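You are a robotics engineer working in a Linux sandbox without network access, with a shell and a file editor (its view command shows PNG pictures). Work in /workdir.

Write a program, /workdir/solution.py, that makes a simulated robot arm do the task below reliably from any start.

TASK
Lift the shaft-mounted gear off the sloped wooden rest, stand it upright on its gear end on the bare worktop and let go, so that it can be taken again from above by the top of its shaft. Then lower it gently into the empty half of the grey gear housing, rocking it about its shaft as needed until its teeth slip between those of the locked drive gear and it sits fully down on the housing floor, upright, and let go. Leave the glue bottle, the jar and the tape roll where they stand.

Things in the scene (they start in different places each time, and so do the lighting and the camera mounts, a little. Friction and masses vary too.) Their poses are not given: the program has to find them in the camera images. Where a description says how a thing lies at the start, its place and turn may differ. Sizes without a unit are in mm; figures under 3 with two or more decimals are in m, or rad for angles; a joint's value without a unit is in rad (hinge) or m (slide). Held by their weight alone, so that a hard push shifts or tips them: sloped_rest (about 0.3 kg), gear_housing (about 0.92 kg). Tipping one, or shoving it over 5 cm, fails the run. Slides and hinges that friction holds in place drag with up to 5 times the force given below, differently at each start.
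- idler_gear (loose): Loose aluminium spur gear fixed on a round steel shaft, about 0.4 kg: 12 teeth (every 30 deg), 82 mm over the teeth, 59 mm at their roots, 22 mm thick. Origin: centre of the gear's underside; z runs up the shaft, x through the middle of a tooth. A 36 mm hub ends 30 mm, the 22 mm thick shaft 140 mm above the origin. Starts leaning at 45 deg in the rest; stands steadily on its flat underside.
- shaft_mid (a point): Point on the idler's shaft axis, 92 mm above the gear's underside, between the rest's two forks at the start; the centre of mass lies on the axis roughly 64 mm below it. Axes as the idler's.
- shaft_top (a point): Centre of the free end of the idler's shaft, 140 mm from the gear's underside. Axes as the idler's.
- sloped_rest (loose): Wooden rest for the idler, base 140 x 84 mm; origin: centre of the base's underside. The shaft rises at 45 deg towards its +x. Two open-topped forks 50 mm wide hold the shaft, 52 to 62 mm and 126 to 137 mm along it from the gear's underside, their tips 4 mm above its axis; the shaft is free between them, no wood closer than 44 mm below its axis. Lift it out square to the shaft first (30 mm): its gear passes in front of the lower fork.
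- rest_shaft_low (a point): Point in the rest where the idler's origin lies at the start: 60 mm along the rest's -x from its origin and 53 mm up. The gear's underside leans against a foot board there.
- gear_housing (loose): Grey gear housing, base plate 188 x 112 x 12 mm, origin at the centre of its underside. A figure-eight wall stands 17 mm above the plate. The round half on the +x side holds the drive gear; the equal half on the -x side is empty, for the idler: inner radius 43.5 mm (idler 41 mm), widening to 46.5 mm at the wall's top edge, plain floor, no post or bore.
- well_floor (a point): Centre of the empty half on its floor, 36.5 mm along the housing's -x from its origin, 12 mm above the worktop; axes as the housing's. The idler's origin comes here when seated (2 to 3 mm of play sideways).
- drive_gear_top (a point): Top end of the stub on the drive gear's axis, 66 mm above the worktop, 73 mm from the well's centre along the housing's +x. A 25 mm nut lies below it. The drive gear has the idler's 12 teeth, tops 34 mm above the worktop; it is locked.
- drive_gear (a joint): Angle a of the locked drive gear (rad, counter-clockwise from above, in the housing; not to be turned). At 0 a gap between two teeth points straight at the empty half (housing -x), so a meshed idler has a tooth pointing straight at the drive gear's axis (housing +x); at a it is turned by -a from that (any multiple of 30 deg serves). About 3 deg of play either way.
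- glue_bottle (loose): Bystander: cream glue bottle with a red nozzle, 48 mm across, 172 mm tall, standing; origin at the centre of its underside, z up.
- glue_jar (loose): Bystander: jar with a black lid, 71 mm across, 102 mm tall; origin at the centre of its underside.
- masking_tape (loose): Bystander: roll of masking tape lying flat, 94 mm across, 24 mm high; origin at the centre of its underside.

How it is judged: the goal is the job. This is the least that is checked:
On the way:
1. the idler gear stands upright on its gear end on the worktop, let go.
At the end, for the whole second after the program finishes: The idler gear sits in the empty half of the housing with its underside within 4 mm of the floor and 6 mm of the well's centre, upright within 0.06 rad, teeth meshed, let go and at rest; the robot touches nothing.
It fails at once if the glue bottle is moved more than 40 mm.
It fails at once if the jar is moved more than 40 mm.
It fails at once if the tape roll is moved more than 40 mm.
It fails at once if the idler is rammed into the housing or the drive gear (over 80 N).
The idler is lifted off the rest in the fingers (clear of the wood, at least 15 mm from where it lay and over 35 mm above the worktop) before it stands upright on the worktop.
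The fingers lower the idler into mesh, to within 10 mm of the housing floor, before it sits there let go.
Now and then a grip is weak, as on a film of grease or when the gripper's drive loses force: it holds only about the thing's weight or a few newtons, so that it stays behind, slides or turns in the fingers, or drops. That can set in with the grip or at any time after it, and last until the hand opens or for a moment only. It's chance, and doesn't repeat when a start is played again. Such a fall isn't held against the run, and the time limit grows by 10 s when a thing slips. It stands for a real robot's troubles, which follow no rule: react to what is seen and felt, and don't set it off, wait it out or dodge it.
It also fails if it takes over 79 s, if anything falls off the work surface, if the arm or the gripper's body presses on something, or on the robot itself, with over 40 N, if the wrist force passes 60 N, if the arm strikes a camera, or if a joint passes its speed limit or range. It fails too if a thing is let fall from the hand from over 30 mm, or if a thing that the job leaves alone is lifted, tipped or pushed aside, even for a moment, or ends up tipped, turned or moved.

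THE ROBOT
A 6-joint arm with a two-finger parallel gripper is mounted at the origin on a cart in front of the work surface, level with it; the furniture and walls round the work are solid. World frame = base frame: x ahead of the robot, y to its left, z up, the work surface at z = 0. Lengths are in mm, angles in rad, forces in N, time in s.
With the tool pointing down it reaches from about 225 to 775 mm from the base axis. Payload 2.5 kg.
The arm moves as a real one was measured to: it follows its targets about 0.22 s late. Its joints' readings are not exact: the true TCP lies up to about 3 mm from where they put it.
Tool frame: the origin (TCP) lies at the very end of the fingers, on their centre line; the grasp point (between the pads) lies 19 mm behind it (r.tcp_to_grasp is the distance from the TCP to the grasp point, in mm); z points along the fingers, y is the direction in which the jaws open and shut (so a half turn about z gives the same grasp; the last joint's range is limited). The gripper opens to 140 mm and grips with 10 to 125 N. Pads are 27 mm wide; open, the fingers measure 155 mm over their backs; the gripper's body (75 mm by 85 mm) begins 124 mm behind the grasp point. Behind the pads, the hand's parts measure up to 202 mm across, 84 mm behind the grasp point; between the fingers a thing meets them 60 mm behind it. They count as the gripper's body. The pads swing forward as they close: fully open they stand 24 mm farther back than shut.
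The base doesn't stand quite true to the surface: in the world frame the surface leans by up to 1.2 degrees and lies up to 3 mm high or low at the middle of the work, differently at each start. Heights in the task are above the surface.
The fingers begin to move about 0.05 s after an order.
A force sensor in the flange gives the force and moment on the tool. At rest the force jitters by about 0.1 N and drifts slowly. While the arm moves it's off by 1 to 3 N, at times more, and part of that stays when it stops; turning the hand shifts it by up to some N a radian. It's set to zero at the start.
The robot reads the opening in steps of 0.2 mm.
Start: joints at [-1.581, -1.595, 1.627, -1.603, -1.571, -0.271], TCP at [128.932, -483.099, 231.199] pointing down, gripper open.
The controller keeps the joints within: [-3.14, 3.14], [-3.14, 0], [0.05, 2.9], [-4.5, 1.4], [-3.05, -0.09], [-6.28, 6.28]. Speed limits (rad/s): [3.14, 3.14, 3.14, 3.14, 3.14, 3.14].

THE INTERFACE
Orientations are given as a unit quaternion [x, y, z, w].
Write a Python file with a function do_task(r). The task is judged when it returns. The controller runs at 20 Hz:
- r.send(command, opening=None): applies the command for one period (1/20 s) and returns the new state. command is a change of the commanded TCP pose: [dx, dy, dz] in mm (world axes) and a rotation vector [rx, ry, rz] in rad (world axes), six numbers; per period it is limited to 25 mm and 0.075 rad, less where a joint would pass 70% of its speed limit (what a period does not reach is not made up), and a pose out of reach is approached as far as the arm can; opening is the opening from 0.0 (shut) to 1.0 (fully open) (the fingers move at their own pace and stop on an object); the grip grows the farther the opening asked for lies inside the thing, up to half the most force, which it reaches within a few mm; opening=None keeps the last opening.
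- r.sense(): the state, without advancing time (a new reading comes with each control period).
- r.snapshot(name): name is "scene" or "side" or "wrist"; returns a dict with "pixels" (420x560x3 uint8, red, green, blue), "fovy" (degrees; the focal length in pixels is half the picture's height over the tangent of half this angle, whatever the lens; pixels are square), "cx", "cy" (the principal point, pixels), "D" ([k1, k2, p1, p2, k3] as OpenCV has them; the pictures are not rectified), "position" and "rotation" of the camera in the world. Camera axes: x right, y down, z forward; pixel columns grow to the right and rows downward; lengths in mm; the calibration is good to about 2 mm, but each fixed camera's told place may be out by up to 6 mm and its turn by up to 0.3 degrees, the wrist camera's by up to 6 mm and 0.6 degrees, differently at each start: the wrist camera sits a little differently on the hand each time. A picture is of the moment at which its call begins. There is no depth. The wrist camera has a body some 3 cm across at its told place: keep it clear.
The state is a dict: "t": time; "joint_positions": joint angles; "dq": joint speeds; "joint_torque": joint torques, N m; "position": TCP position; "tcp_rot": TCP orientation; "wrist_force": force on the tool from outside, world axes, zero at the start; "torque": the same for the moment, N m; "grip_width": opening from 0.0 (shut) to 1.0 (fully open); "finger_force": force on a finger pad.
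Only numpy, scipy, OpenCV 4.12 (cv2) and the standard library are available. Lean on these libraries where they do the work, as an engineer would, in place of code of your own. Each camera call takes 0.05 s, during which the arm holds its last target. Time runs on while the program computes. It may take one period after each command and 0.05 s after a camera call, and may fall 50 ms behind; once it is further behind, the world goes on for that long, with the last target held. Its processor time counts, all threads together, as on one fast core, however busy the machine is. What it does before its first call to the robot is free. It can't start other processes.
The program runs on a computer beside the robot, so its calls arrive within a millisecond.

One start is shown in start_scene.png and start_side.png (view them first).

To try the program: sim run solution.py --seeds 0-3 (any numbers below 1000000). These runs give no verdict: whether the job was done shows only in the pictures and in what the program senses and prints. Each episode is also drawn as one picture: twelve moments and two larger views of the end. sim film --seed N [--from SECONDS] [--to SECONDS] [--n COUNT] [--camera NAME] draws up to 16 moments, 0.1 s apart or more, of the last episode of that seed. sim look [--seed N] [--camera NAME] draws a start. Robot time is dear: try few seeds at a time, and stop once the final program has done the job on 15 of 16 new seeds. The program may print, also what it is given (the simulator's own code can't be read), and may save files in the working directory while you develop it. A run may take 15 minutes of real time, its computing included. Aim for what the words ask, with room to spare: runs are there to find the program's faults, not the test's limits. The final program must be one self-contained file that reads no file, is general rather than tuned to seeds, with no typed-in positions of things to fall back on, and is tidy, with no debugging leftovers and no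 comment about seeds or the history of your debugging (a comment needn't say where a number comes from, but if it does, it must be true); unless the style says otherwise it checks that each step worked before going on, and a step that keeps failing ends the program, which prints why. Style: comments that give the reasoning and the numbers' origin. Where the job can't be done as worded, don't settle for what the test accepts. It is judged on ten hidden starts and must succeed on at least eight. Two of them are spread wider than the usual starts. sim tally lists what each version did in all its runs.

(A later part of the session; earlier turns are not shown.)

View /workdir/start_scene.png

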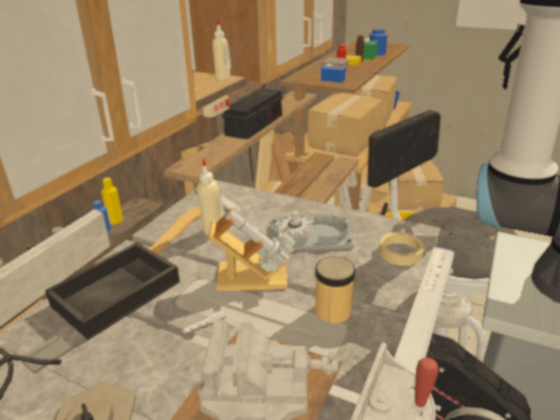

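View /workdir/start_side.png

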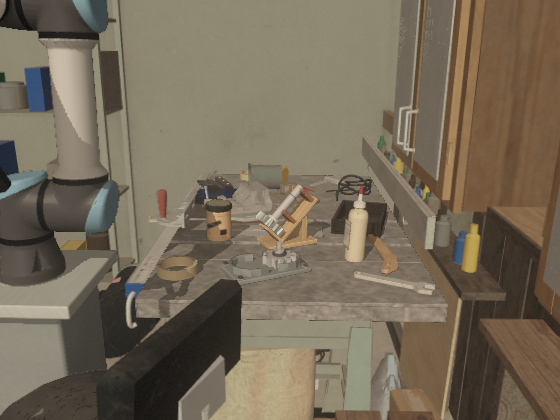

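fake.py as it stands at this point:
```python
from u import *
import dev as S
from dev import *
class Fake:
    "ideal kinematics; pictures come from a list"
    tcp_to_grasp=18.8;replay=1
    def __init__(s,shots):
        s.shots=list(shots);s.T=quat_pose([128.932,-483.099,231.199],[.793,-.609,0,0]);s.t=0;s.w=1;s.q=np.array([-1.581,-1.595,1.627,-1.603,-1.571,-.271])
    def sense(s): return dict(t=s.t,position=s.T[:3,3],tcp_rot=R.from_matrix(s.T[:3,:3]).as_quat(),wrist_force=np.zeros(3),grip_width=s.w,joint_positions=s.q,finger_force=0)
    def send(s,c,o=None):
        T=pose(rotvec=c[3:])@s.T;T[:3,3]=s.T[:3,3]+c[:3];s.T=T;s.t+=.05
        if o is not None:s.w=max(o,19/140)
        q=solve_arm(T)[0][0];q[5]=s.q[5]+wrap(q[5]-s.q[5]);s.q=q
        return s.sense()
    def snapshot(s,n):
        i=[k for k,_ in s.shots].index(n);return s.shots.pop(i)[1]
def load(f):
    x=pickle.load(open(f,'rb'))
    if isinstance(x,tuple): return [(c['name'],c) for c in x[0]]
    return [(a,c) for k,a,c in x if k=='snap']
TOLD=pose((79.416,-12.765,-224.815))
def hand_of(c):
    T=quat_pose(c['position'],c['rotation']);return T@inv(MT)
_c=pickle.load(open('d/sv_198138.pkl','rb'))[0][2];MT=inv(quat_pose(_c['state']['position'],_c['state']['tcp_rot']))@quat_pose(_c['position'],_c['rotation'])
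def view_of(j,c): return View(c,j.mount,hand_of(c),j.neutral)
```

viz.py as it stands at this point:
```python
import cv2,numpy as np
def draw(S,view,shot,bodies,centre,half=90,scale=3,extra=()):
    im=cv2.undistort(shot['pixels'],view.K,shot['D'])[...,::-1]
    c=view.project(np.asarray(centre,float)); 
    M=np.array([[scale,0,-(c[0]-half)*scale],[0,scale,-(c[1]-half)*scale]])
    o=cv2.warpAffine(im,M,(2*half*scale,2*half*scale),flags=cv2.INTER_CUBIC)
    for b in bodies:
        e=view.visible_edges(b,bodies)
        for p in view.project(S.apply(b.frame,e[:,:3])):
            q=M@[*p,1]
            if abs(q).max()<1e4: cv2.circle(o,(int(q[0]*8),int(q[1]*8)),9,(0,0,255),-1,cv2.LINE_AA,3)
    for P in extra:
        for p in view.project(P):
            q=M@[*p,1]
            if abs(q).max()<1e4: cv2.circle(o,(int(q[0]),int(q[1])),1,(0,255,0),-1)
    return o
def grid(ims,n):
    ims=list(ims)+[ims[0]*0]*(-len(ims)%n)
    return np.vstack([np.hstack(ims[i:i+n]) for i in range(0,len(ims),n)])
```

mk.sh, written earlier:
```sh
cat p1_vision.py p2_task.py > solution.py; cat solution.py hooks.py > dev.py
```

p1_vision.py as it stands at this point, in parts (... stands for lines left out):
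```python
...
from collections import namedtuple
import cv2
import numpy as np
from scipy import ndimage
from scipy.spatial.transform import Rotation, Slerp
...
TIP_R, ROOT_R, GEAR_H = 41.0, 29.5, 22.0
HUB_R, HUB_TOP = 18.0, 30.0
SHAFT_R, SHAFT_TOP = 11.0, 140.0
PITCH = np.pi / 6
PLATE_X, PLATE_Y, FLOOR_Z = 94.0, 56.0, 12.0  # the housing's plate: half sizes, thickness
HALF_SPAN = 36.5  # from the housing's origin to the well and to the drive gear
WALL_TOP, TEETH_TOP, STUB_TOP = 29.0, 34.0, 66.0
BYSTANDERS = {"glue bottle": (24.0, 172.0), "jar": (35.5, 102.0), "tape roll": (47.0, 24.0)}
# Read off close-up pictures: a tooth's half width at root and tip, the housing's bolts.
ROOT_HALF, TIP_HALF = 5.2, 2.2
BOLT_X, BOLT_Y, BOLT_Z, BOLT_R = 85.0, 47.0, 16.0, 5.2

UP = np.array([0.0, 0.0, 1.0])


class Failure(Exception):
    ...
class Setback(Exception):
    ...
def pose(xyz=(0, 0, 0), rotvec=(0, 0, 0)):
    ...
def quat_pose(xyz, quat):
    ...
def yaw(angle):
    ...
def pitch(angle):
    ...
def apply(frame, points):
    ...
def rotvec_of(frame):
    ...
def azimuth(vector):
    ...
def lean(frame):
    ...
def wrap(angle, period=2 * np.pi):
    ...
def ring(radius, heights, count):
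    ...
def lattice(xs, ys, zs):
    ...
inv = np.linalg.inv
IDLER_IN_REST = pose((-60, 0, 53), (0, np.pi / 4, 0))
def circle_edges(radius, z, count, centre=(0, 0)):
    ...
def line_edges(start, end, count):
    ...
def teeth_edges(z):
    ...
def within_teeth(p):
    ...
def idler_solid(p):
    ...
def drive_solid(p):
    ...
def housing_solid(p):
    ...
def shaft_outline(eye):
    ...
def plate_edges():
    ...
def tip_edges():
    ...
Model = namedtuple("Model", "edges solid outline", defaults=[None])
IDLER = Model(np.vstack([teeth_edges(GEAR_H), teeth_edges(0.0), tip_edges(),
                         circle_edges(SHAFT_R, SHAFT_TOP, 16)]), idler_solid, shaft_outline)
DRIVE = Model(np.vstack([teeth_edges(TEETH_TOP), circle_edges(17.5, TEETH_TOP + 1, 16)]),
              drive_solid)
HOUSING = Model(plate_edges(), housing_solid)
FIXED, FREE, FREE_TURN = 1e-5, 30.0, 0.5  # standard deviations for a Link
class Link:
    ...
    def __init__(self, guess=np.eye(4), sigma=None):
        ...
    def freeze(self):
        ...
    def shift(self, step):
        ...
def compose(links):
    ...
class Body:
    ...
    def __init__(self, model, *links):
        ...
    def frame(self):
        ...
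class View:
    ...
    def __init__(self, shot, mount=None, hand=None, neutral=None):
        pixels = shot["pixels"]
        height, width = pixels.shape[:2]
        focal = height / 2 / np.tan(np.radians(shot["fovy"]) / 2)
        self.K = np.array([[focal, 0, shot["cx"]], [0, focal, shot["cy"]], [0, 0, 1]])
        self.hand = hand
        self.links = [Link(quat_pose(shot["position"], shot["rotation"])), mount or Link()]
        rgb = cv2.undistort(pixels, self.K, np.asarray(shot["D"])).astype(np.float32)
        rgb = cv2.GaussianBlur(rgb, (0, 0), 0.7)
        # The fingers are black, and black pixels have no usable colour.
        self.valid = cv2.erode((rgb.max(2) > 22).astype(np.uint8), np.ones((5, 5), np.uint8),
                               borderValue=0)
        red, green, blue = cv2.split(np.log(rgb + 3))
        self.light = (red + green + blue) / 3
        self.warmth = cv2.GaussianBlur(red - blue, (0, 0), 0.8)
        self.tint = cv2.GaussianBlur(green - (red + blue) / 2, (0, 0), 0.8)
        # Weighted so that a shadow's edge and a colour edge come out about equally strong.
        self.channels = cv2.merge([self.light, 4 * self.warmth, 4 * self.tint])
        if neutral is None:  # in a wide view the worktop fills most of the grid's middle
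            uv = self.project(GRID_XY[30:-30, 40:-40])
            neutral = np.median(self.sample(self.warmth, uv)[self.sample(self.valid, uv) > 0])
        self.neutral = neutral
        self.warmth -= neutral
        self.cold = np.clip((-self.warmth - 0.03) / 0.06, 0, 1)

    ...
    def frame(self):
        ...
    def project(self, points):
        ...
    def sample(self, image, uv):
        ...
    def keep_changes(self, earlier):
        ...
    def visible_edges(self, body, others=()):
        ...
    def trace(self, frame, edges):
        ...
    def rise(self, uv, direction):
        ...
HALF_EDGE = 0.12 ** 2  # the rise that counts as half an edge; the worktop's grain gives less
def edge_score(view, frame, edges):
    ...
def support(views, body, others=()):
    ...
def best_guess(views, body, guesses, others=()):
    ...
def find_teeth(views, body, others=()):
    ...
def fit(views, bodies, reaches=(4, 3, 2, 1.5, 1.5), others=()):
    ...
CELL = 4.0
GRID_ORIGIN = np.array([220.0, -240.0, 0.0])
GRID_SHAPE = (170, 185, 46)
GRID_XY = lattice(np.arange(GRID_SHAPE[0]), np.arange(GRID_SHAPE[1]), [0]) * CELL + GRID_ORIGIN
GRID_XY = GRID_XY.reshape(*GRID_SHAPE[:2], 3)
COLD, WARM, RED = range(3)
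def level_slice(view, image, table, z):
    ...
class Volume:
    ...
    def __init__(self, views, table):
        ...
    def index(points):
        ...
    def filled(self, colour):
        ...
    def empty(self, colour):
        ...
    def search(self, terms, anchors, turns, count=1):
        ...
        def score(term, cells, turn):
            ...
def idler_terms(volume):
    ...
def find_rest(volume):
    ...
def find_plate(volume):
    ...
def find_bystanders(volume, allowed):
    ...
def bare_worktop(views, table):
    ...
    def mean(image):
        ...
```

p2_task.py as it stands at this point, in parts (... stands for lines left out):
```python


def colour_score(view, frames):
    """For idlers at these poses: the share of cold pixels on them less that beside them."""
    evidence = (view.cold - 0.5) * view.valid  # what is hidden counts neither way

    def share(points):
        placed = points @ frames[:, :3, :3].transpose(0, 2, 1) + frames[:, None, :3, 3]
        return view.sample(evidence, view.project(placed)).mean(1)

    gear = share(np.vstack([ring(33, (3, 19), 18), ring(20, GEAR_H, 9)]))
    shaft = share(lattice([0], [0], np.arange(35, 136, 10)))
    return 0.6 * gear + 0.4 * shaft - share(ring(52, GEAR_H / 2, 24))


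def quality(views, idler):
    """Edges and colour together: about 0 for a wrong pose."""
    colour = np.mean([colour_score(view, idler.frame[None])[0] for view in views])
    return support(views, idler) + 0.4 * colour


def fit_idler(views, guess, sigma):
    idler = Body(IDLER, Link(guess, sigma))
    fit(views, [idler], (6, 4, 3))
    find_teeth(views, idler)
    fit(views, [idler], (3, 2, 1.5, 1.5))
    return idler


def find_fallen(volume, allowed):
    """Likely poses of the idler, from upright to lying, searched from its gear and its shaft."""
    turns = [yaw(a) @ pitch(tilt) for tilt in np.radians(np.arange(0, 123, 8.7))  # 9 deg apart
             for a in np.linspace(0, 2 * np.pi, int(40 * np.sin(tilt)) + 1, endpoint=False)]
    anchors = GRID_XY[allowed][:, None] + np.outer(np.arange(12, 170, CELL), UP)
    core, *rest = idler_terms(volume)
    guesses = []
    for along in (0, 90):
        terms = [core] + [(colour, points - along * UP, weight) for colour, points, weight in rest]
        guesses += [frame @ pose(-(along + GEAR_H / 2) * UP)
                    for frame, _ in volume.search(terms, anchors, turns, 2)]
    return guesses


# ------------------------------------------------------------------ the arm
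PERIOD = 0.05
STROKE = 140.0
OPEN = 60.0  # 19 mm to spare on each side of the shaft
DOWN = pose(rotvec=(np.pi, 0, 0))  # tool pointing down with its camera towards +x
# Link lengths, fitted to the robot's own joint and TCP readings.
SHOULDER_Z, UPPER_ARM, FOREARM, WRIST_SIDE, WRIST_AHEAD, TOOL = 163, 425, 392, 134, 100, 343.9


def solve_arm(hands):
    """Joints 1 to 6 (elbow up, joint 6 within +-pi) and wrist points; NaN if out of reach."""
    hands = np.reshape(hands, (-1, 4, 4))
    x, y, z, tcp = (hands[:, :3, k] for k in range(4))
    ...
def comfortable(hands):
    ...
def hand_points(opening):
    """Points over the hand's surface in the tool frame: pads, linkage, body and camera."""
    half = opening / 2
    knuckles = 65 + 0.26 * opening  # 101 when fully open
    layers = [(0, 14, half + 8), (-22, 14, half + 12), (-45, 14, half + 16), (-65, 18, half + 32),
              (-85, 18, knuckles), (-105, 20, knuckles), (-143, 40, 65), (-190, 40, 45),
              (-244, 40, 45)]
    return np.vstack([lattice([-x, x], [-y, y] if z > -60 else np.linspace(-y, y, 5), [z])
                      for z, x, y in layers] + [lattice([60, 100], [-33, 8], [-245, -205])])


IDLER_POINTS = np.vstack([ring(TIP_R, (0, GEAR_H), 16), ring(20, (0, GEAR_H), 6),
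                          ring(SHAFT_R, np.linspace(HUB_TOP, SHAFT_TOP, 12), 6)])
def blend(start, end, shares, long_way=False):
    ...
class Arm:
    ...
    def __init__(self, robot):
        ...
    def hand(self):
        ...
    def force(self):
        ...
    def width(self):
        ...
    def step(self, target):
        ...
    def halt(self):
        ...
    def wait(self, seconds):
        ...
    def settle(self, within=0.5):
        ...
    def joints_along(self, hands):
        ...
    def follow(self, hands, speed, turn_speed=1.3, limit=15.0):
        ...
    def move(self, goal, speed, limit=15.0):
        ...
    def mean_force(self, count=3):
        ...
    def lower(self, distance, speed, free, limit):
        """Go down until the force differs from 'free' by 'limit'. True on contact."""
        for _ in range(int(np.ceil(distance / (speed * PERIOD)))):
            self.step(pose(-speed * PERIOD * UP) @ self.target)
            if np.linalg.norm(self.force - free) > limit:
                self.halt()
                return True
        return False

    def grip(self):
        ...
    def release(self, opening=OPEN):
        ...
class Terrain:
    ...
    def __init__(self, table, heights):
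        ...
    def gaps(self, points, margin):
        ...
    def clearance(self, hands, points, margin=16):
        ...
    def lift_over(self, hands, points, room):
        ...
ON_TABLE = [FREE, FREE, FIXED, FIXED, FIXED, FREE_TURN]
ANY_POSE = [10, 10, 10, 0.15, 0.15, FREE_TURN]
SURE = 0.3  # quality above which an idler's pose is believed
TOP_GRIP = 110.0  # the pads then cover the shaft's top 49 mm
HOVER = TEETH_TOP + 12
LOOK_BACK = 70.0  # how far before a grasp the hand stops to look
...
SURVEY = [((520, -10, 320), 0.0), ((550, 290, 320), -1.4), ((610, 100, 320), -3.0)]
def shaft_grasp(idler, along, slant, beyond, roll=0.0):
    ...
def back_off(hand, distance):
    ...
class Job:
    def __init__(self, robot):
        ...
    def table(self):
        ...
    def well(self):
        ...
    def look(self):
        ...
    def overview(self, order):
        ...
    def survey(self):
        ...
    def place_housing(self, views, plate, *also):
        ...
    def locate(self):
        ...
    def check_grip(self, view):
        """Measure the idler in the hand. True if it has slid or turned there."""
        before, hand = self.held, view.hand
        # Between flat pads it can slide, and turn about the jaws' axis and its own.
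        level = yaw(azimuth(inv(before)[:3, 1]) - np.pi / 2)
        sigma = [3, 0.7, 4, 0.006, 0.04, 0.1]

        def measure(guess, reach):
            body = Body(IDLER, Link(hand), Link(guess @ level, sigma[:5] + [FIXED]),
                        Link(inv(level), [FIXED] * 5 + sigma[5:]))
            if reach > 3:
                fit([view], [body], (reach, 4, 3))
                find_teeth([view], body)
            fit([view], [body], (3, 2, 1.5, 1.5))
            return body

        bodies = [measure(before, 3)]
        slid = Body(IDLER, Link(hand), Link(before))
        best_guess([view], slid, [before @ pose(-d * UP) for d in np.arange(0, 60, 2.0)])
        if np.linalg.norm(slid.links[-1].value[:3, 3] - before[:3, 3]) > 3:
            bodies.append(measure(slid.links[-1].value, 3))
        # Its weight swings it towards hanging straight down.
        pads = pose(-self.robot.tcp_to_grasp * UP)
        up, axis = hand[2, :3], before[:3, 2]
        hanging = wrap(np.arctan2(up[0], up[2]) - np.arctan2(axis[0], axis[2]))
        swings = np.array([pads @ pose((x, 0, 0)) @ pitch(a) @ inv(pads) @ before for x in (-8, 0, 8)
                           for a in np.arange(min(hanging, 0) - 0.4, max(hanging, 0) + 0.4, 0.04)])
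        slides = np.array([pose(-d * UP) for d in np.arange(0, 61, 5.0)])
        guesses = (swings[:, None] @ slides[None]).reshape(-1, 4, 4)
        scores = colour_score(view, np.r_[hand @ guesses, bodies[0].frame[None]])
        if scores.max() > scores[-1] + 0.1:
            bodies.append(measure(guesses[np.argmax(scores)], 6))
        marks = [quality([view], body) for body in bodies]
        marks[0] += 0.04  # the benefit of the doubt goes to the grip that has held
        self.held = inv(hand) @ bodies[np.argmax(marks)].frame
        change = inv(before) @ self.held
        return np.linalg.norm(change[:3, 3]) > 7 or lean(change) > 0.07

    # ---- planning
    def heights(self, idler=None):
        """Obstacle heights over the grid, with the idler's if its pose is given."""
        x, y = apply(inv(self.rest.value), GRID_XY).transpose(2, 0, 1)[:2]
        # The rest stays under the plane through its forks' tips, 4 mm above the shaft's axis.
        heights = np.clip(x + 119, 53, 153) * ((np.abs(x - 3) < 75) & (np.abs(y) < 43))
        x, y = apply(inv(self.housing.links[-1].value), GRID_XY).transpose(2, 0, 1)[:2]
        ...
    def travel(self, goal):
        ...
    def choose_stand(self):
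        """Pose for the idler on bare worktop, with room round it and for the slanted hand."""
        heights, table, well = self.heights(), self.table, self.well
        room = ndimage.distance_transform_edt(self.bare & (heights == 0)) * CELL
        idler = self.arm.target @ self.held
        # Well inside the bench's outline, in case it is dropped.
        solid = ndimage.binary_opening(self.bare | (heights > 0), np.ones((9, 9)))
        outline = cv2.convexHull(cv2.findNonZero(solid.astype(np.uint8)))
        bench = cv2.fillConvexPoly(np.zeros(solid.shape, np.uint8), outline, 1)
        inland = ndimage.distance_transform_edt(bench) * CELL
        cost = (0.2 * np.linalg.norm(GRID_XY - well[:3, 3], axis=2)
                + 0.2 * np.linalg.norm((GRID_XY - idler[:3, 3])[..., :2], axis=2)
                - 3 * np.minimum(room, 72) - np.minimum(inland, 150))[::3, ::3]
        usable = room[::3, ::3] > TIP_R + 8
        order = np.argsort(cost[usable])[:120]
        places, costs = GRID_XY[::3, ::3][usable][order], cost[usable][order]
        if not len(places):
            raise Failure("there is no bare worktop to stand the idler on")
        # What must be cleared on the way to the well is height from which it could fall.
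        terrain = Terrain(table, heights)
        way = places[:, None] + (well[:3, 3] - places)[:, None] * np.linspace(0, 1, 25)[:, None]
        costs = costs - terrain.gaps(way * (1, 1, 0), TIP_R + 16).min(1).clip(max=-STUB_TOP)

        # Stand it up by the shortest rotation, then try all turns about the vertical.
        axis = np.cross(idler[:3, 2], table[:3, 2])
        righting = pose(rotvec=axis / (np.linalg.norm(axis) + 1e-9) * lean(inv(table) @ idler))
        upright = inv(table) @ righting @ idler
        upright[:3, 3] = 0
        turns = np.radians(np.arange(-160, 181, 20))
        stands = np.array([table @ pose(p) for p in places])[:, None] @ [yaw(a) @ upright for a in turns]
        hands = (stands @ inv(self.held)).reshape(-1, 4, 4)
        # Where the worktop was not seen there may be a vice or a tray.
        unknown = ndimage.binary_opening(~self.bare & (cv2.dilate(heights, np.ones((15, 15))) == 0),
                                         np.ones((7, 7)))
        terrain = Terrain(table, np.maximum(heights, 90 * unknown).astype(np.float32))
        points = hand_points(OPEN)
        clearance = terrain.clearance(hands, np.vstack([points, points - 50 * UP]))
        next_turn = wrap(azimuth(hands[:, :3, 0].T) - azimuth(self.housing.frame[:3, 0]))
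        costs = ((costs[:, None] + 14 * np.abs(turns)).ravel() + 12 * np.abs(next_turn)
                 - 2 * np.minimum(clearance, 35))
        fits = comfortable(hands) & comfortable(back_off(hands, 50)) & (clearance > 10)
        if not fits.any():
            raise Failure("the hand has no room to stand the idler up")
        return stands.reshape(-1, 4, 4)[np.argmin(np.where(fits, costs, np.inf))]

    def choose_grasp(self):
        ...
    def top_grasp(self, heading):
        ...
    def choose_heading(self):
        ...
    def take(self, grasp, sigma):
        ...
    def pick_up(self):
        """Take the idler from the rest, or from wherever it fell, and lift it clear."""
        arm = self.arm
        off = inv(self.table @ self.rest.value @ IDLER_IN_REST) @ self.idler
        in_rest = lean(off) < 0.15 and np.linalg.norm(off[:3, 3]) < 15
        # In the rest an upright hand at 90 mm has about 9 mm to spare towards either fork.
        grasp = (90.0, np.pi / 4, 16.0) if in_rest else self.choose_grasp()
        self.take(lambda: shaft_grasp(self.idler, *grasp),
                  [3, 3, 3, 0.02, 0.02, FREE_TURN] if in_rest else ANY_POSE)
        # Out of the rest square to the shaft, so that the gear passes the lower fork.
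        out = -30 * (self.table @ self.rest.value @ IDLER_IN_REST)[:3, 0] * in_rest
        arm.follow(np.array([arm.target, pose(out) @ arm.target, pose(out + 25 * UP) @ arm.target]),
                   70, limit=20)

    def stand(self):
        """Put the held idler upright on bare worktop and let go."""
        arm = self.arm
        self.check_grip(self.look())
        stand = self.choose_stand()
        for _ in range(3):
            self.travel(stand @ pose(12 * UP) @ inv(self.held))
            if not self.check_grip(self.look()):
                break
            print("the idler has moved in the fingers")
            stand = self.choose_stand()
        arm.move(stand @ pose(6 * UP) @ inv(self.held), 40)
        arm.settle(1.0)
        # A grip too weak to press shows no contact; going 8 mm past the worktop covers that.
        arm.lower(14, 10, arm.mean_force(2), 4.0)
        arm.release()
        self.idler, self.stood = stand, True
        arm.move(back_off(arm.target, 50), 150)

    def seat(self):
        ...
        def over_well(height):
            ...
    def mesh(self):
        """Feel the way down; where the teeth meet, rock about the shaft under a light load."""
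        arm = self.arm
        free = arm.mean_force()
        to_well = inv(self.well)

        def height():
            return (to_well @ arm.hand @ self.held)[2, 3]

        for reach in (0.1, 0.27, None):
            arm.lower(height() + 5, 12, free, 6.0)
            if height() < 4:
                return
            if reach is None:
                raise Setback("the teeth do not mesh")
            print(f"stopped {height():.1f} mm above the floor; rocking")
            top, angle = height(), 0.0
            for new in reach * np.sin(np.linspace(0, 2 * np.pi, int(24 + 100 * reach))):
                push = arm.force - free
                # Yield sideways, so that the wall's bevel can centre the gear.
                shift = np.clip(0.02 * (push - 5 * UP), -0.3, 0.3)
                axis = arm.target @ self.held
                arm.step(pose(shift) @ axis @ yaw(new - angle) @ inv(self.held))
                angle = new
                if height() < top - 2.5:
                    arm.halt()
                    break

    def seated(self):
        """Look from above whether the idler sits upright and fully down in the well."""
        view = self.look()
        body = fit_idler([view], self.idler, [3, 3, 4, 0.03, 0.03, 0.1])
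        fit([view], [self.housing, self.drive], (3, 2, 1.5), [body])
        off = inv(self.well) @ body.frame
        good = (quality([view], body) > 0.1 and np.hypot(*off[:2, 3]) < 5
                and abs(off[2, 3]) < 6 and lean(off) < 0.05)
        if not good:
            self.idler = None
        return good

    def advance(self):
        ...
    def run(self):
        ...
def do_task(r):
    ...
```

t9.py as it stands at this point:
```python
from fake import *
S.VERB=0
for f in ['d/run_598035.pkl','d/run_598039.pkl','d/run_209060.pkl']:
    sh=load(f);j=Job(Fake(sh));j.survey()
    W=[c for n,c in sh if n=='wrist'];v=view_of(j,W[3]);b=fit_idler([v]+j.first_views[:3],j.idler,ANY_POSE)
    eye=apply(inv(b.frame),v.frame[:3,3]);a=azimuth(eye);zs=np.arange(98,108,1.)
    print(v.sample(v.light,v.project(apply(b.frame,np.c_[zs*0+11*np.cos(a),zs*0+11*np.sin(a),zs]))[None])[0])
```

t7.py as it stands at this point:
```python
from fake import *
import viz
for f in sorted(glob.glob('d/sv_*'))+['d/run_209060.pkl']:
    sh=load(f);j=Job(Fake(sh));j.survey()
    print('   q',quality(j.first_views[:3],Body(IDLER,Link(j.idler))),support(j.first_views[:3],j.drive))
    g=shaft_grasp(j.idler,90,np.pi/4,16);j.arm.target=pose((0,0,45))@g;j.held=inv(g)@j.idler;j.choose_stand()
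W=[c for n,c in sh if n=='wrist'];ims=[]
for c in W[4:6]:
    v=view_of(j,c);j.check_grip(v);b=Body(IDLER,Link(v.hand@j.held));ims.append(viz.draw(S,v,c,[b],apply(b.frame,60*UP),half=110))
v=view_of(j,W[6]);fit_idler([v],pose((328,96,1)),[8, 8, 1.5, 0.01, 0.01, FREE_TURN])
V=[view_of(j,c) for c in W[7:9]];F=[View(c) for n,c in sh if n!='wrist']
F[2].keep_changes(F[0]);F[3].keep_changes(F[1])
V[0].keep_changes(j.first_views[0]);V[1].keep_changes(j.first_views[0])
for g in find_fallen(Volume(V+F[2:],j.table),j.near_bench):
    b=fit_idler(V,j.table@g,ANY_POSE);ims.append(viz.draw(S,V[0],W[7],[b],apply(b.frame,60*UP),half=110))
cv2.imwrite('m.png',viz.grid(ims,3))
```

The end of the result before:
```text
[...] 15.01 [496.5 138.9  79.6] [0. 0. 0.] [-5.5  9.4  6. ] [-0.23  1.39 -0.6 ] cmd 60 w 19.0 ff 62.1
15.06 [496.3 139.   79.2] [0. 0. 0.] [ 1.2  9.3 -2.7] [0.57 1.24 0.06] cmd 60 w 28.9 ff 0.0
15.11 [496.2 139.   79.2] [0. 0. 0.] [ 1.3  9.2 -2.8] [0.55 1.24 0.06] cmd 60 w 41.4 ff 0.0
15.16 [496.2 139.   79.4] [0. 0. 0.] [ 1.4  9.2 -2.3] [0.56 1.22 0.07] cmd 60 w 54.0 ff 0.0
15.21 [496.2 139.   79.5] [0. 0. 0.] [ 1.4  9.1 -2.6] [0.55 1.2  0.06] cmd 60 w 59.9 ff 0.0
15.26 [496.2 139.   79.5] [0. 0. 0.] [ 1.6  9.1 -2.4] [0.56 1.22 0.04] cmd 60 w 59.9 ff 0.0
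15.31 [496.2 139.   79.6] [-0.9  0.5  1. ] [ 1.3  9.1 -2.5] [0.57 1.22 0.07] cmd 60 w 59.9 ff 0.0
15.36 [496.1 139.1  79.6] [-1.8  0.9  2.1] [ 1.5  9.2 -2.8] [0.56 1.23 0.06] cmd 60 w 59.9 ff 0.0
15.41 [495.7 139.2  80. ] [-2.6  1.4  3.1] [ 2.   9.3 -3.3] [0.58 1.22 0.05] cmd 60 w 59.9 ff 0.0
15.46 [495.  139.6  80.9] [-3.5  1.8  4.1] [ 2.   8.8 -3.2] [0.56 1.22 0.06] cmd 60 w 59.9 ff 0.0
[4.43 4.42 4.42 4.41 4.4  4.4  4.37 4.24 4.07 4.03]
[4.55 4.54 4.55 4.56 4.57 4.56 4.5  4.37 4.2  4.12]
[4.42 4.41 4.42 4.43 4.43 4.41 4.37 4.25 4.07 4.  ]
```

```bash
cd /workdir; cat > ed.py <<'E'
class F:
    def __init__(s,n): s.n=n;s.s=open(n).read()
    def rep(s,a,b):
        assert a in s.s,a
        s.s=s.s.replace(a,b)
    def cut(s,a,b,new):
        i=s.s.index(a);j=s.s.index(b,i);s.s=s.s[:i]+new+s.s[j:]
    def save(s): open(s.n,'w').write(s.s)
E
python3 - <<'E'
from ed import F
f=F('p1_vision.py')
f.rep("self.cold = np.clip((-self.warmth - 0.03) / 0.06, 0, 1)","""# The worktop varies by about 0.01; the idler lies 0.05 to 0.15 below it.
        self.cold = np.clip((-cv2.GaussianBlur(self.warmth, (0, 0), 0.7) - 0.015) / 0.035, 0, 1)""")
f.rep("a tooth's half width at root and tip, the housing's bolts.\nROOT_HALF, TIP_HALF = 5.2, 2.2","a tooth's half width at root and tip, the dark groove round\n# the shaft, the housing's bolts.\nROOT_HALF, TIP_HALF = 5.2, 2.2\nGROOVE_Z = 106.8")
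f.save()
f=F('p2_task.py')
f.cut("def colour_score","def fit_idler",'''def colour_score(view, frames):
    """For idlers at these poses: the share of cold pixels within their outline less that outside."""
    evidence = (view.cold - 0.5) * view.valid  # what is hidden counts neither way
    origin, axis = frames[:, None, :3, 3], frames[:, None, :3, 2]
    centre = origin + GEAR_H / 2 * axis
    sight = centre - view.frame[:3, 3]
    sight /= np.linalg.norm(sight, axis=2, keepdims=True)
    # Square to the line of sight: 'side' runs across the shaft and 'ahead' along its image.
    side = np.cross(sight, axis) + 1e-9
    sine = np.linalg.norm(side, axis=2, keepdims=True)
    side /= sine
    ahead, cosine = np.cross(side, sight), np.abs((sight * axis).sum(2, keepdims=True))

    def share(points):
        return view.sample(evidence, view.project(points)).mean(1)

    def outline(radius, margin, angles):
        across, along = np.sin(angles)[:, None], np.cos(angles)[:, None]
        return centre + (radius + margin) * across * side + ahead * (
            (radius * cosine + margin) * along + GEAR_H / 2 * sine * np.sign(along))

    angles = np.radians(np.arange(7, 360, 15))
    beside_gear = angles[np.cos(angles) < 0.8]  # the shaft crosses the outline elsewhere
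    gear = share(outline(ROOT_R, 0, angles)) - share(outline(TIP_R, 4, beside_gear))
    shaft = share(origin + axis * np.arange(40, 137, 8)[:, None])
    past_end = share(origin + SHAFT_TOP * axis + ahead * (SHAFT_R * cosine + [[4], [8], [12]]))
    return 0.7 * gear + 0.4 * shaft - 0.2 * past_end


def groove_score(view, frame):
    """1 if a dark line crosses the shaft within about 2 mm of where its groove should be."""
    facing = azimuth(apply(inv(frame), view.frame[:3, 3])) + np.array([-0.3, 0, 0.3])
    points = np.c_[SHAFT_R * np.cos(facing), SHAFT_R * np.sin(facing), np.full(3, GROOVE_Z)]
    uv = view.project(apply(frame, points))
    along = view.project(apply(frame, points + UP)) - uv
    per_mm = np.linalg.norm(along, axis=1).mean()
    line = uv[:, None] + along[:, None] / per_mm * np.arange(-5, 5.1, 0.5)[:, None]
    light = view.sample(view.light, line).mean(0)
    dips = np.minimum(light[:-12], light[12:]) - light[6:-6]
    return np.clip((dips.max() - 0.03) / 0.1, 0, 1) * view.sample(view.valid, line).mean()


def quality(views, idler):
    """Edges, colour and groove together: under 0.2 for a wrong pose, about 0.7 for the true one."""
    return support(views, idler) + np.mean([0.3 * colour_score(view, idler.frame[None])[0]
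                                            + 0.15 * groove_score(view, idler.frame) for view in views])


''')
f.cut("        def measure(guess, reach)","        self.held = inv(hand) @ bodies",'''        def measure(guess, reach):
            body = Body(IDLER, Link(hand), Link(guess @ level, sigma[:5] + [FIXED]),
                        Link(inv(level), [FIXED] * 5 + sigma[5:]))
            if reach > 3:
                fit([view], [body], (reach, 4, 3))
                find_teeth([view], body)
            fit([view], [body], (3, 2, 1.5, 1.5))
            return body

        bodies = [measure(before, 3)]
        if support([view], bodies[0]) < 0.3 or groove_score(view, bodies[0].frame) < 0.5:
            # A plain slide is looked for by edges, which also works above the cold housing.
            slid = Body(IDLER, Link(hand), Link(before))
            best_guess([view], slid, [before @ pose(-d * UP) for d in np.arange(0, 60, 2.0)])
            bodies.append(measure(slid.links[-1].value, 3))
            # Its weight swings it towards hanging straight down; that is looked for by colour.
            pads = pose(-self.robot.tcp_to_grasp * UP)
            up, axis = hand[2, :3], before[:3, 2]
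            hanging = wrap(np.arctan2(up[0], up[2]) - np.arctan2(axis[0], axis[2]))
            swings = np.array([pads @ pose((x, 0, 0)) @ pitch(a) @ inv(pads) @ before
                               for a in np.arange(min(hanging, 0) - 0.4, max(hanging, 0) + 0.4, 0.03)
                               for x in (-8, 0, 8)])
            slides = np.array([pose(-d * UP) for d in np.arange(-3, 61, 3.0)])
            guesses = (swings[:, None] @ slides[None]).reshape(-1, 4, 4)
            scores = colour_score(view, hand @ guesses)
            for _ in range(3):
                guess = guesses[np.argmax(scores)]
                bodies.append(measure(guess, 5))
                scores[np.linalg.norm(guesses[:, :3, 3] - guess[:3, 3], axis=1) < 12] = -1
        # The farther a pose lies from the last, the better it has to be.
        marks = [quality([view], body) - min(0.003 * np.linalg.norm(
            (inv(hand) @ body.frame - before)[:3, 3]), 0.08) for body in bodies]
''')
f.rep("""        # In the rest an upright hand at 90 mm has about 9 mm to spare towards either fork.
        grasp = (90.0, np.pi / 4, 16.0)""","""        # In the rest an upright hand at 92 mm has about 7 mm to spare towards either fork.
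        grasp = (92.0, np.pi / 4, 19.0)""")
f.rep("""        arm.follow(np.array([arm.target, pose(out) @ arm.target, pose(out + 25 * UP) @ arm.target]),
                   70, limit=20)""","""        # The first 3 mm go straight up, or the gear would drag the rest by its foot board.
        way = [0 * UP, 3 * UP, out + 3 * UP, out + 25 * UP]
        arm.follow(np.array([pose(shift) @ arm.target for shift in way]), 70, limit=20)""")
f.rep("""        # A grip too weak to press shows no contact; going 8 mm past the worktop covers that.
        arm.lower(14, 10, arm.mean_force(2), 4.0)
""","""        # Even a weak grip shows the touch, as the idler's 4 N come off the hand.
        arm.lower(40, 10, arm.mean_force(2), 3.0)
""")
f.rep("""        for _ in range(int(np.ceil(distance / (speed * PERIOD)))):
            self.step(pose(-speed * PERIOD * UP) @ self.target)
            if np.linalg.norm(self.force - free) > limit:
""","""        for _ in range(int(np.ceil(distance / (speed * PERIOD)))):
            push = self.force - free
            aside = 0.04 * (push - np.clip(push, -1.5, 1.5))[:2]  # under 1.5 N it is sensor noise
            self.step(pose((*np.clip(aside, -0.4, 0.4), -speed * PERIOD)) @ self.target)
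            if (self.force - free)[2] > limit or np.linalg.norm(self.force - free) > 15:
""")
f.rep('''"""Go down until the force differs from 'free' by 'limit'. True on contact."""''','''"""Go down, yielding sideways, until pushed up by 'limit' more than 'free'."""''')
f.rep("""            if height() < 4:
""","""            if height() < 7:  # teeth and wall stop it 17 mm up or more; the height is good to 4
""")
f.rep("height() + 5, 12","height() + 7, 12")
f.rep("""        next_turn = wrap(""","""        # A clear line of sight from the camera to the gear's rim keeps the grip in view.
        rim = self.held[:3, 3] + (TIP_R, 0, 0)
        sight = terrain.clearance(hands, np.linspace(rim, CAMERA, 12)[3:], 8) > 0
        next_turn = wrap(""")
f.rep("- 2 * np.minimum(clearance, 35))","- 2 * np.minimum(clearance, 35) - 60 * sight)")
f.rep("[lattice([60, 100], [-33, 8], [-245, -205])])","[CAMERA + lattice(*[[-20, 20]] * 3)])")
f.rep("# Link lengths","CAMERA = np.array([79.0, -13.0, -225.0])  # the wrist camera's told place in the tool frame\n# Link lengths")
f.rep("abs(off[2, 3]) < 6","abs(off[2, 3]) < 9")
f.save()
E
sh mk.sh; cat > t7.py <<'E'
from fake import *
import viz
ims=[]
for f,idx in (('d/run_598035.pkl',(4,5,6)),('d/run_598039.pkl',(4,5)),('d/run_209060.pkl',(4,5))):
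    sh=load(f);j=Job(Fake(sh));j.survey()
    print('   q',quality(j.first_views[:3],Body(IDLER,Link(j.idler))))
    g=shaft_grasp(j.idler,90,np.pi/4,16);j.arm.target=pose((0,0,45))@g;h0=j.held=inv(g)@j.idler;j.choose_stand()
    W=[c for n,c in sh if n=='wrist']
    for i in idx:
        c=W[i];v=view_of(j,c);j.held=h0;j.check_grip(v);b=Body(IDLER,Link(v.hand@j.held));ims.append(viz.draw(S,v,c,[b],apply(b.frame,60*UP),half=110))
        print('      ',support([v],b),colour_score(v,b.frame[None]),groove_score(v,b.frame))
        j.held=pose((0,0,-19),(0,.25,0))@pose((0,0,19))@h0@pose((0,0,20));j.check_grip(v)
    if f=='d/run_598035.pkl':
        v=view_of(j,W[7]);fit_idler([v],pose((340,96,1)),[8, 8, 1.5, 0.01, 0.01, FREE_TURN])
    if f=='d/run_209060.pkl':
        v=view_of(j,W[6]);fit_idler([v],pose((328,96,1)),[8, 8, 1.5, 0.01, 0.01, FREE_TURN])
cv2.imwrite('m.png',viz.grid(ims[:6],3))
E
python3 t7.py
```

View /workdir/m.png

```text
[  0.0-  4.4] survey cpu 3.05 mount [-4.05 -2.66  1.21  0.05  0.51 -0.37] tab [0.6  0.19 0.08] idler [427.41 -10.52  53.71] lean 44.5 az 8 ph 7.6 well [468.51 135.66  12.75] lean 0.2 az -67 ph -8.4 {'glue': array([396., 312.]), 'jar': array([340., -40.]), 'tape': array([740., 152.])}
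   q 0.5692963336904844
[  4.4-  4.4] choose_stand cpu 0.13 [340.    96.     0.79] q [ 0.25 -1.28  1.76 -1.36 -1.97 -0.44]
[  4.4-  4.4] check_grip cpu 0.25 True [ 56.29   0.14 -60.17] lean 40.5 az -180 ph 3.9 q 0.66
       0.28623012 [0.75] 1.0
[  4.4-  4.4] check_grip cpu 0.24 True [ 56.75   0.46 -57.05] lean 39.9 az -180 ph 4.1 q 0.63
[  4.4-  4.4] check_grip cpu 0.23 True [ 56.95   0.19 -57.86] lean 40.9 az -180 ph 3.0 q 0.81
       0.39751387 [0.89] 1.0
[  4.4-  4.4] check_grip cpu 0.23 True [ 56.85   0.21 -57.69] lean 40.3 az -180 ph 3.1 q 0.81
[  4.4-  4.4] check_grip cpu 0.21 True [ 56.45   0.18 -59.82] lean 40.4 az -180 ph 3.3 q 0.87
       0.44023553 [0.94] 1.0
[  4.4-  4.4] check_grip cpu 0.24 True [ 56.91   0.33 -56.97] lean 40.8 az -180 ph 3.4 q 0.87
      fit [342.68  97.72   1.08] lean 1.3 az -36 ph 10.2 d [2.68 1.72 0.08] q 0.17 s 0.07
[  0.0-  4.4] survey cpu 2.68 mount [-0.69  0.23  0.31  0.12  0.04 -0.8 ] tab [0.08 0.27 0.34] idler [539.94 263.3   54.05] lean 44.5 az -8 ph -7.8 well [578.19  16.09  11.44] lean 0.4 az -38 ph -5.2 {'glue': array([404., 316.]), 'jar': array([768., 144.]), 'tape': array([360., -12.])}
   q 0.6763514270385107
[  4.4-  4.4] choose_stand cpu 0.15 [484.  144.    0.6] q [ 0.37 -1.48  2.42 -3.09 -2.13 -2.46]
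[  4.4-  4.4] check_grip cpu 0.02 False [ 62.92   1.01 -49.57] lean 45.1 az 180 ph -0.7 q 0.67
       0.30627346 [0.72] 1.0
[  4.4-  4.4] check_grip cpu 0.28 True [ 65.2    0.94 -38.75] lean 52.1 az 180 ph -2.1 q 0.55
[  4.4-  4.4] check_grip cpu 0.03 False [ 63.47   1.23 -46.65] lean 44.4 az -180 ph -1.2 q 0.95
       0.51029664 [0.95] 1.0
[  4.4-  4.4] check_grip cpu 0.23 True [ 63.61   1.18 -46.38] lean 44.8 az -180 ph -1.2 q 0.94
[  0.0-  4.4] survey cpu 2.47 mount [-4.37 -2.48  1.25  0.07  0.54 -0.37] tab [0.6  0.07 0.06] idler [427.5  -10.42  53.91] lean 44.5 az 8 ph 8.0 well [468.52 135.67  12.7 ] lean 0.1 az -47 ph -8.7 {'glue': array([396., 312.]), 'jar': array([340., -40.]), 'tape': array([740., 152.])}
   q 0.5694637407859167
[  4.4-  4.4] choose_stand cpu 0.15 [340.    84.     0.78] q [ 0.23 -1.29  1.78 -1.37 -1.98 -0.45]
[  4.4-  4.4] check_grip cpu 0.27 False [ 63.3    0.2  -48.51] lean 45.2 az -180 ph 2.1 q 0.65
       0.26800206 [0.76] 1.0
[  4.4-  4.4] check_grip cpu 0.27 True [ 63.23   0.08 -49.49] lean 45.4 az -180 ph 2.1 q 0.65
[  4.4-  4.4] check_grip cpu 0.30 False [ 63.3    0.02 -49.02] lean 46.2 az -180 ph 2.4 q 0.50
       0.2855151 [0.23] 1.0
[  4.4-  4.4] check_grip cpu 0.29 True [-50.36  -0.16 -37.06] lean 37.5 az 0 ph -6.3 q 0.34
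      fit [328.84  95.63   0.94] lean 0.2 az 53 ph -12.1 d [ 0.84 -0.37 -0.06] q 0.13 s 0.06
```

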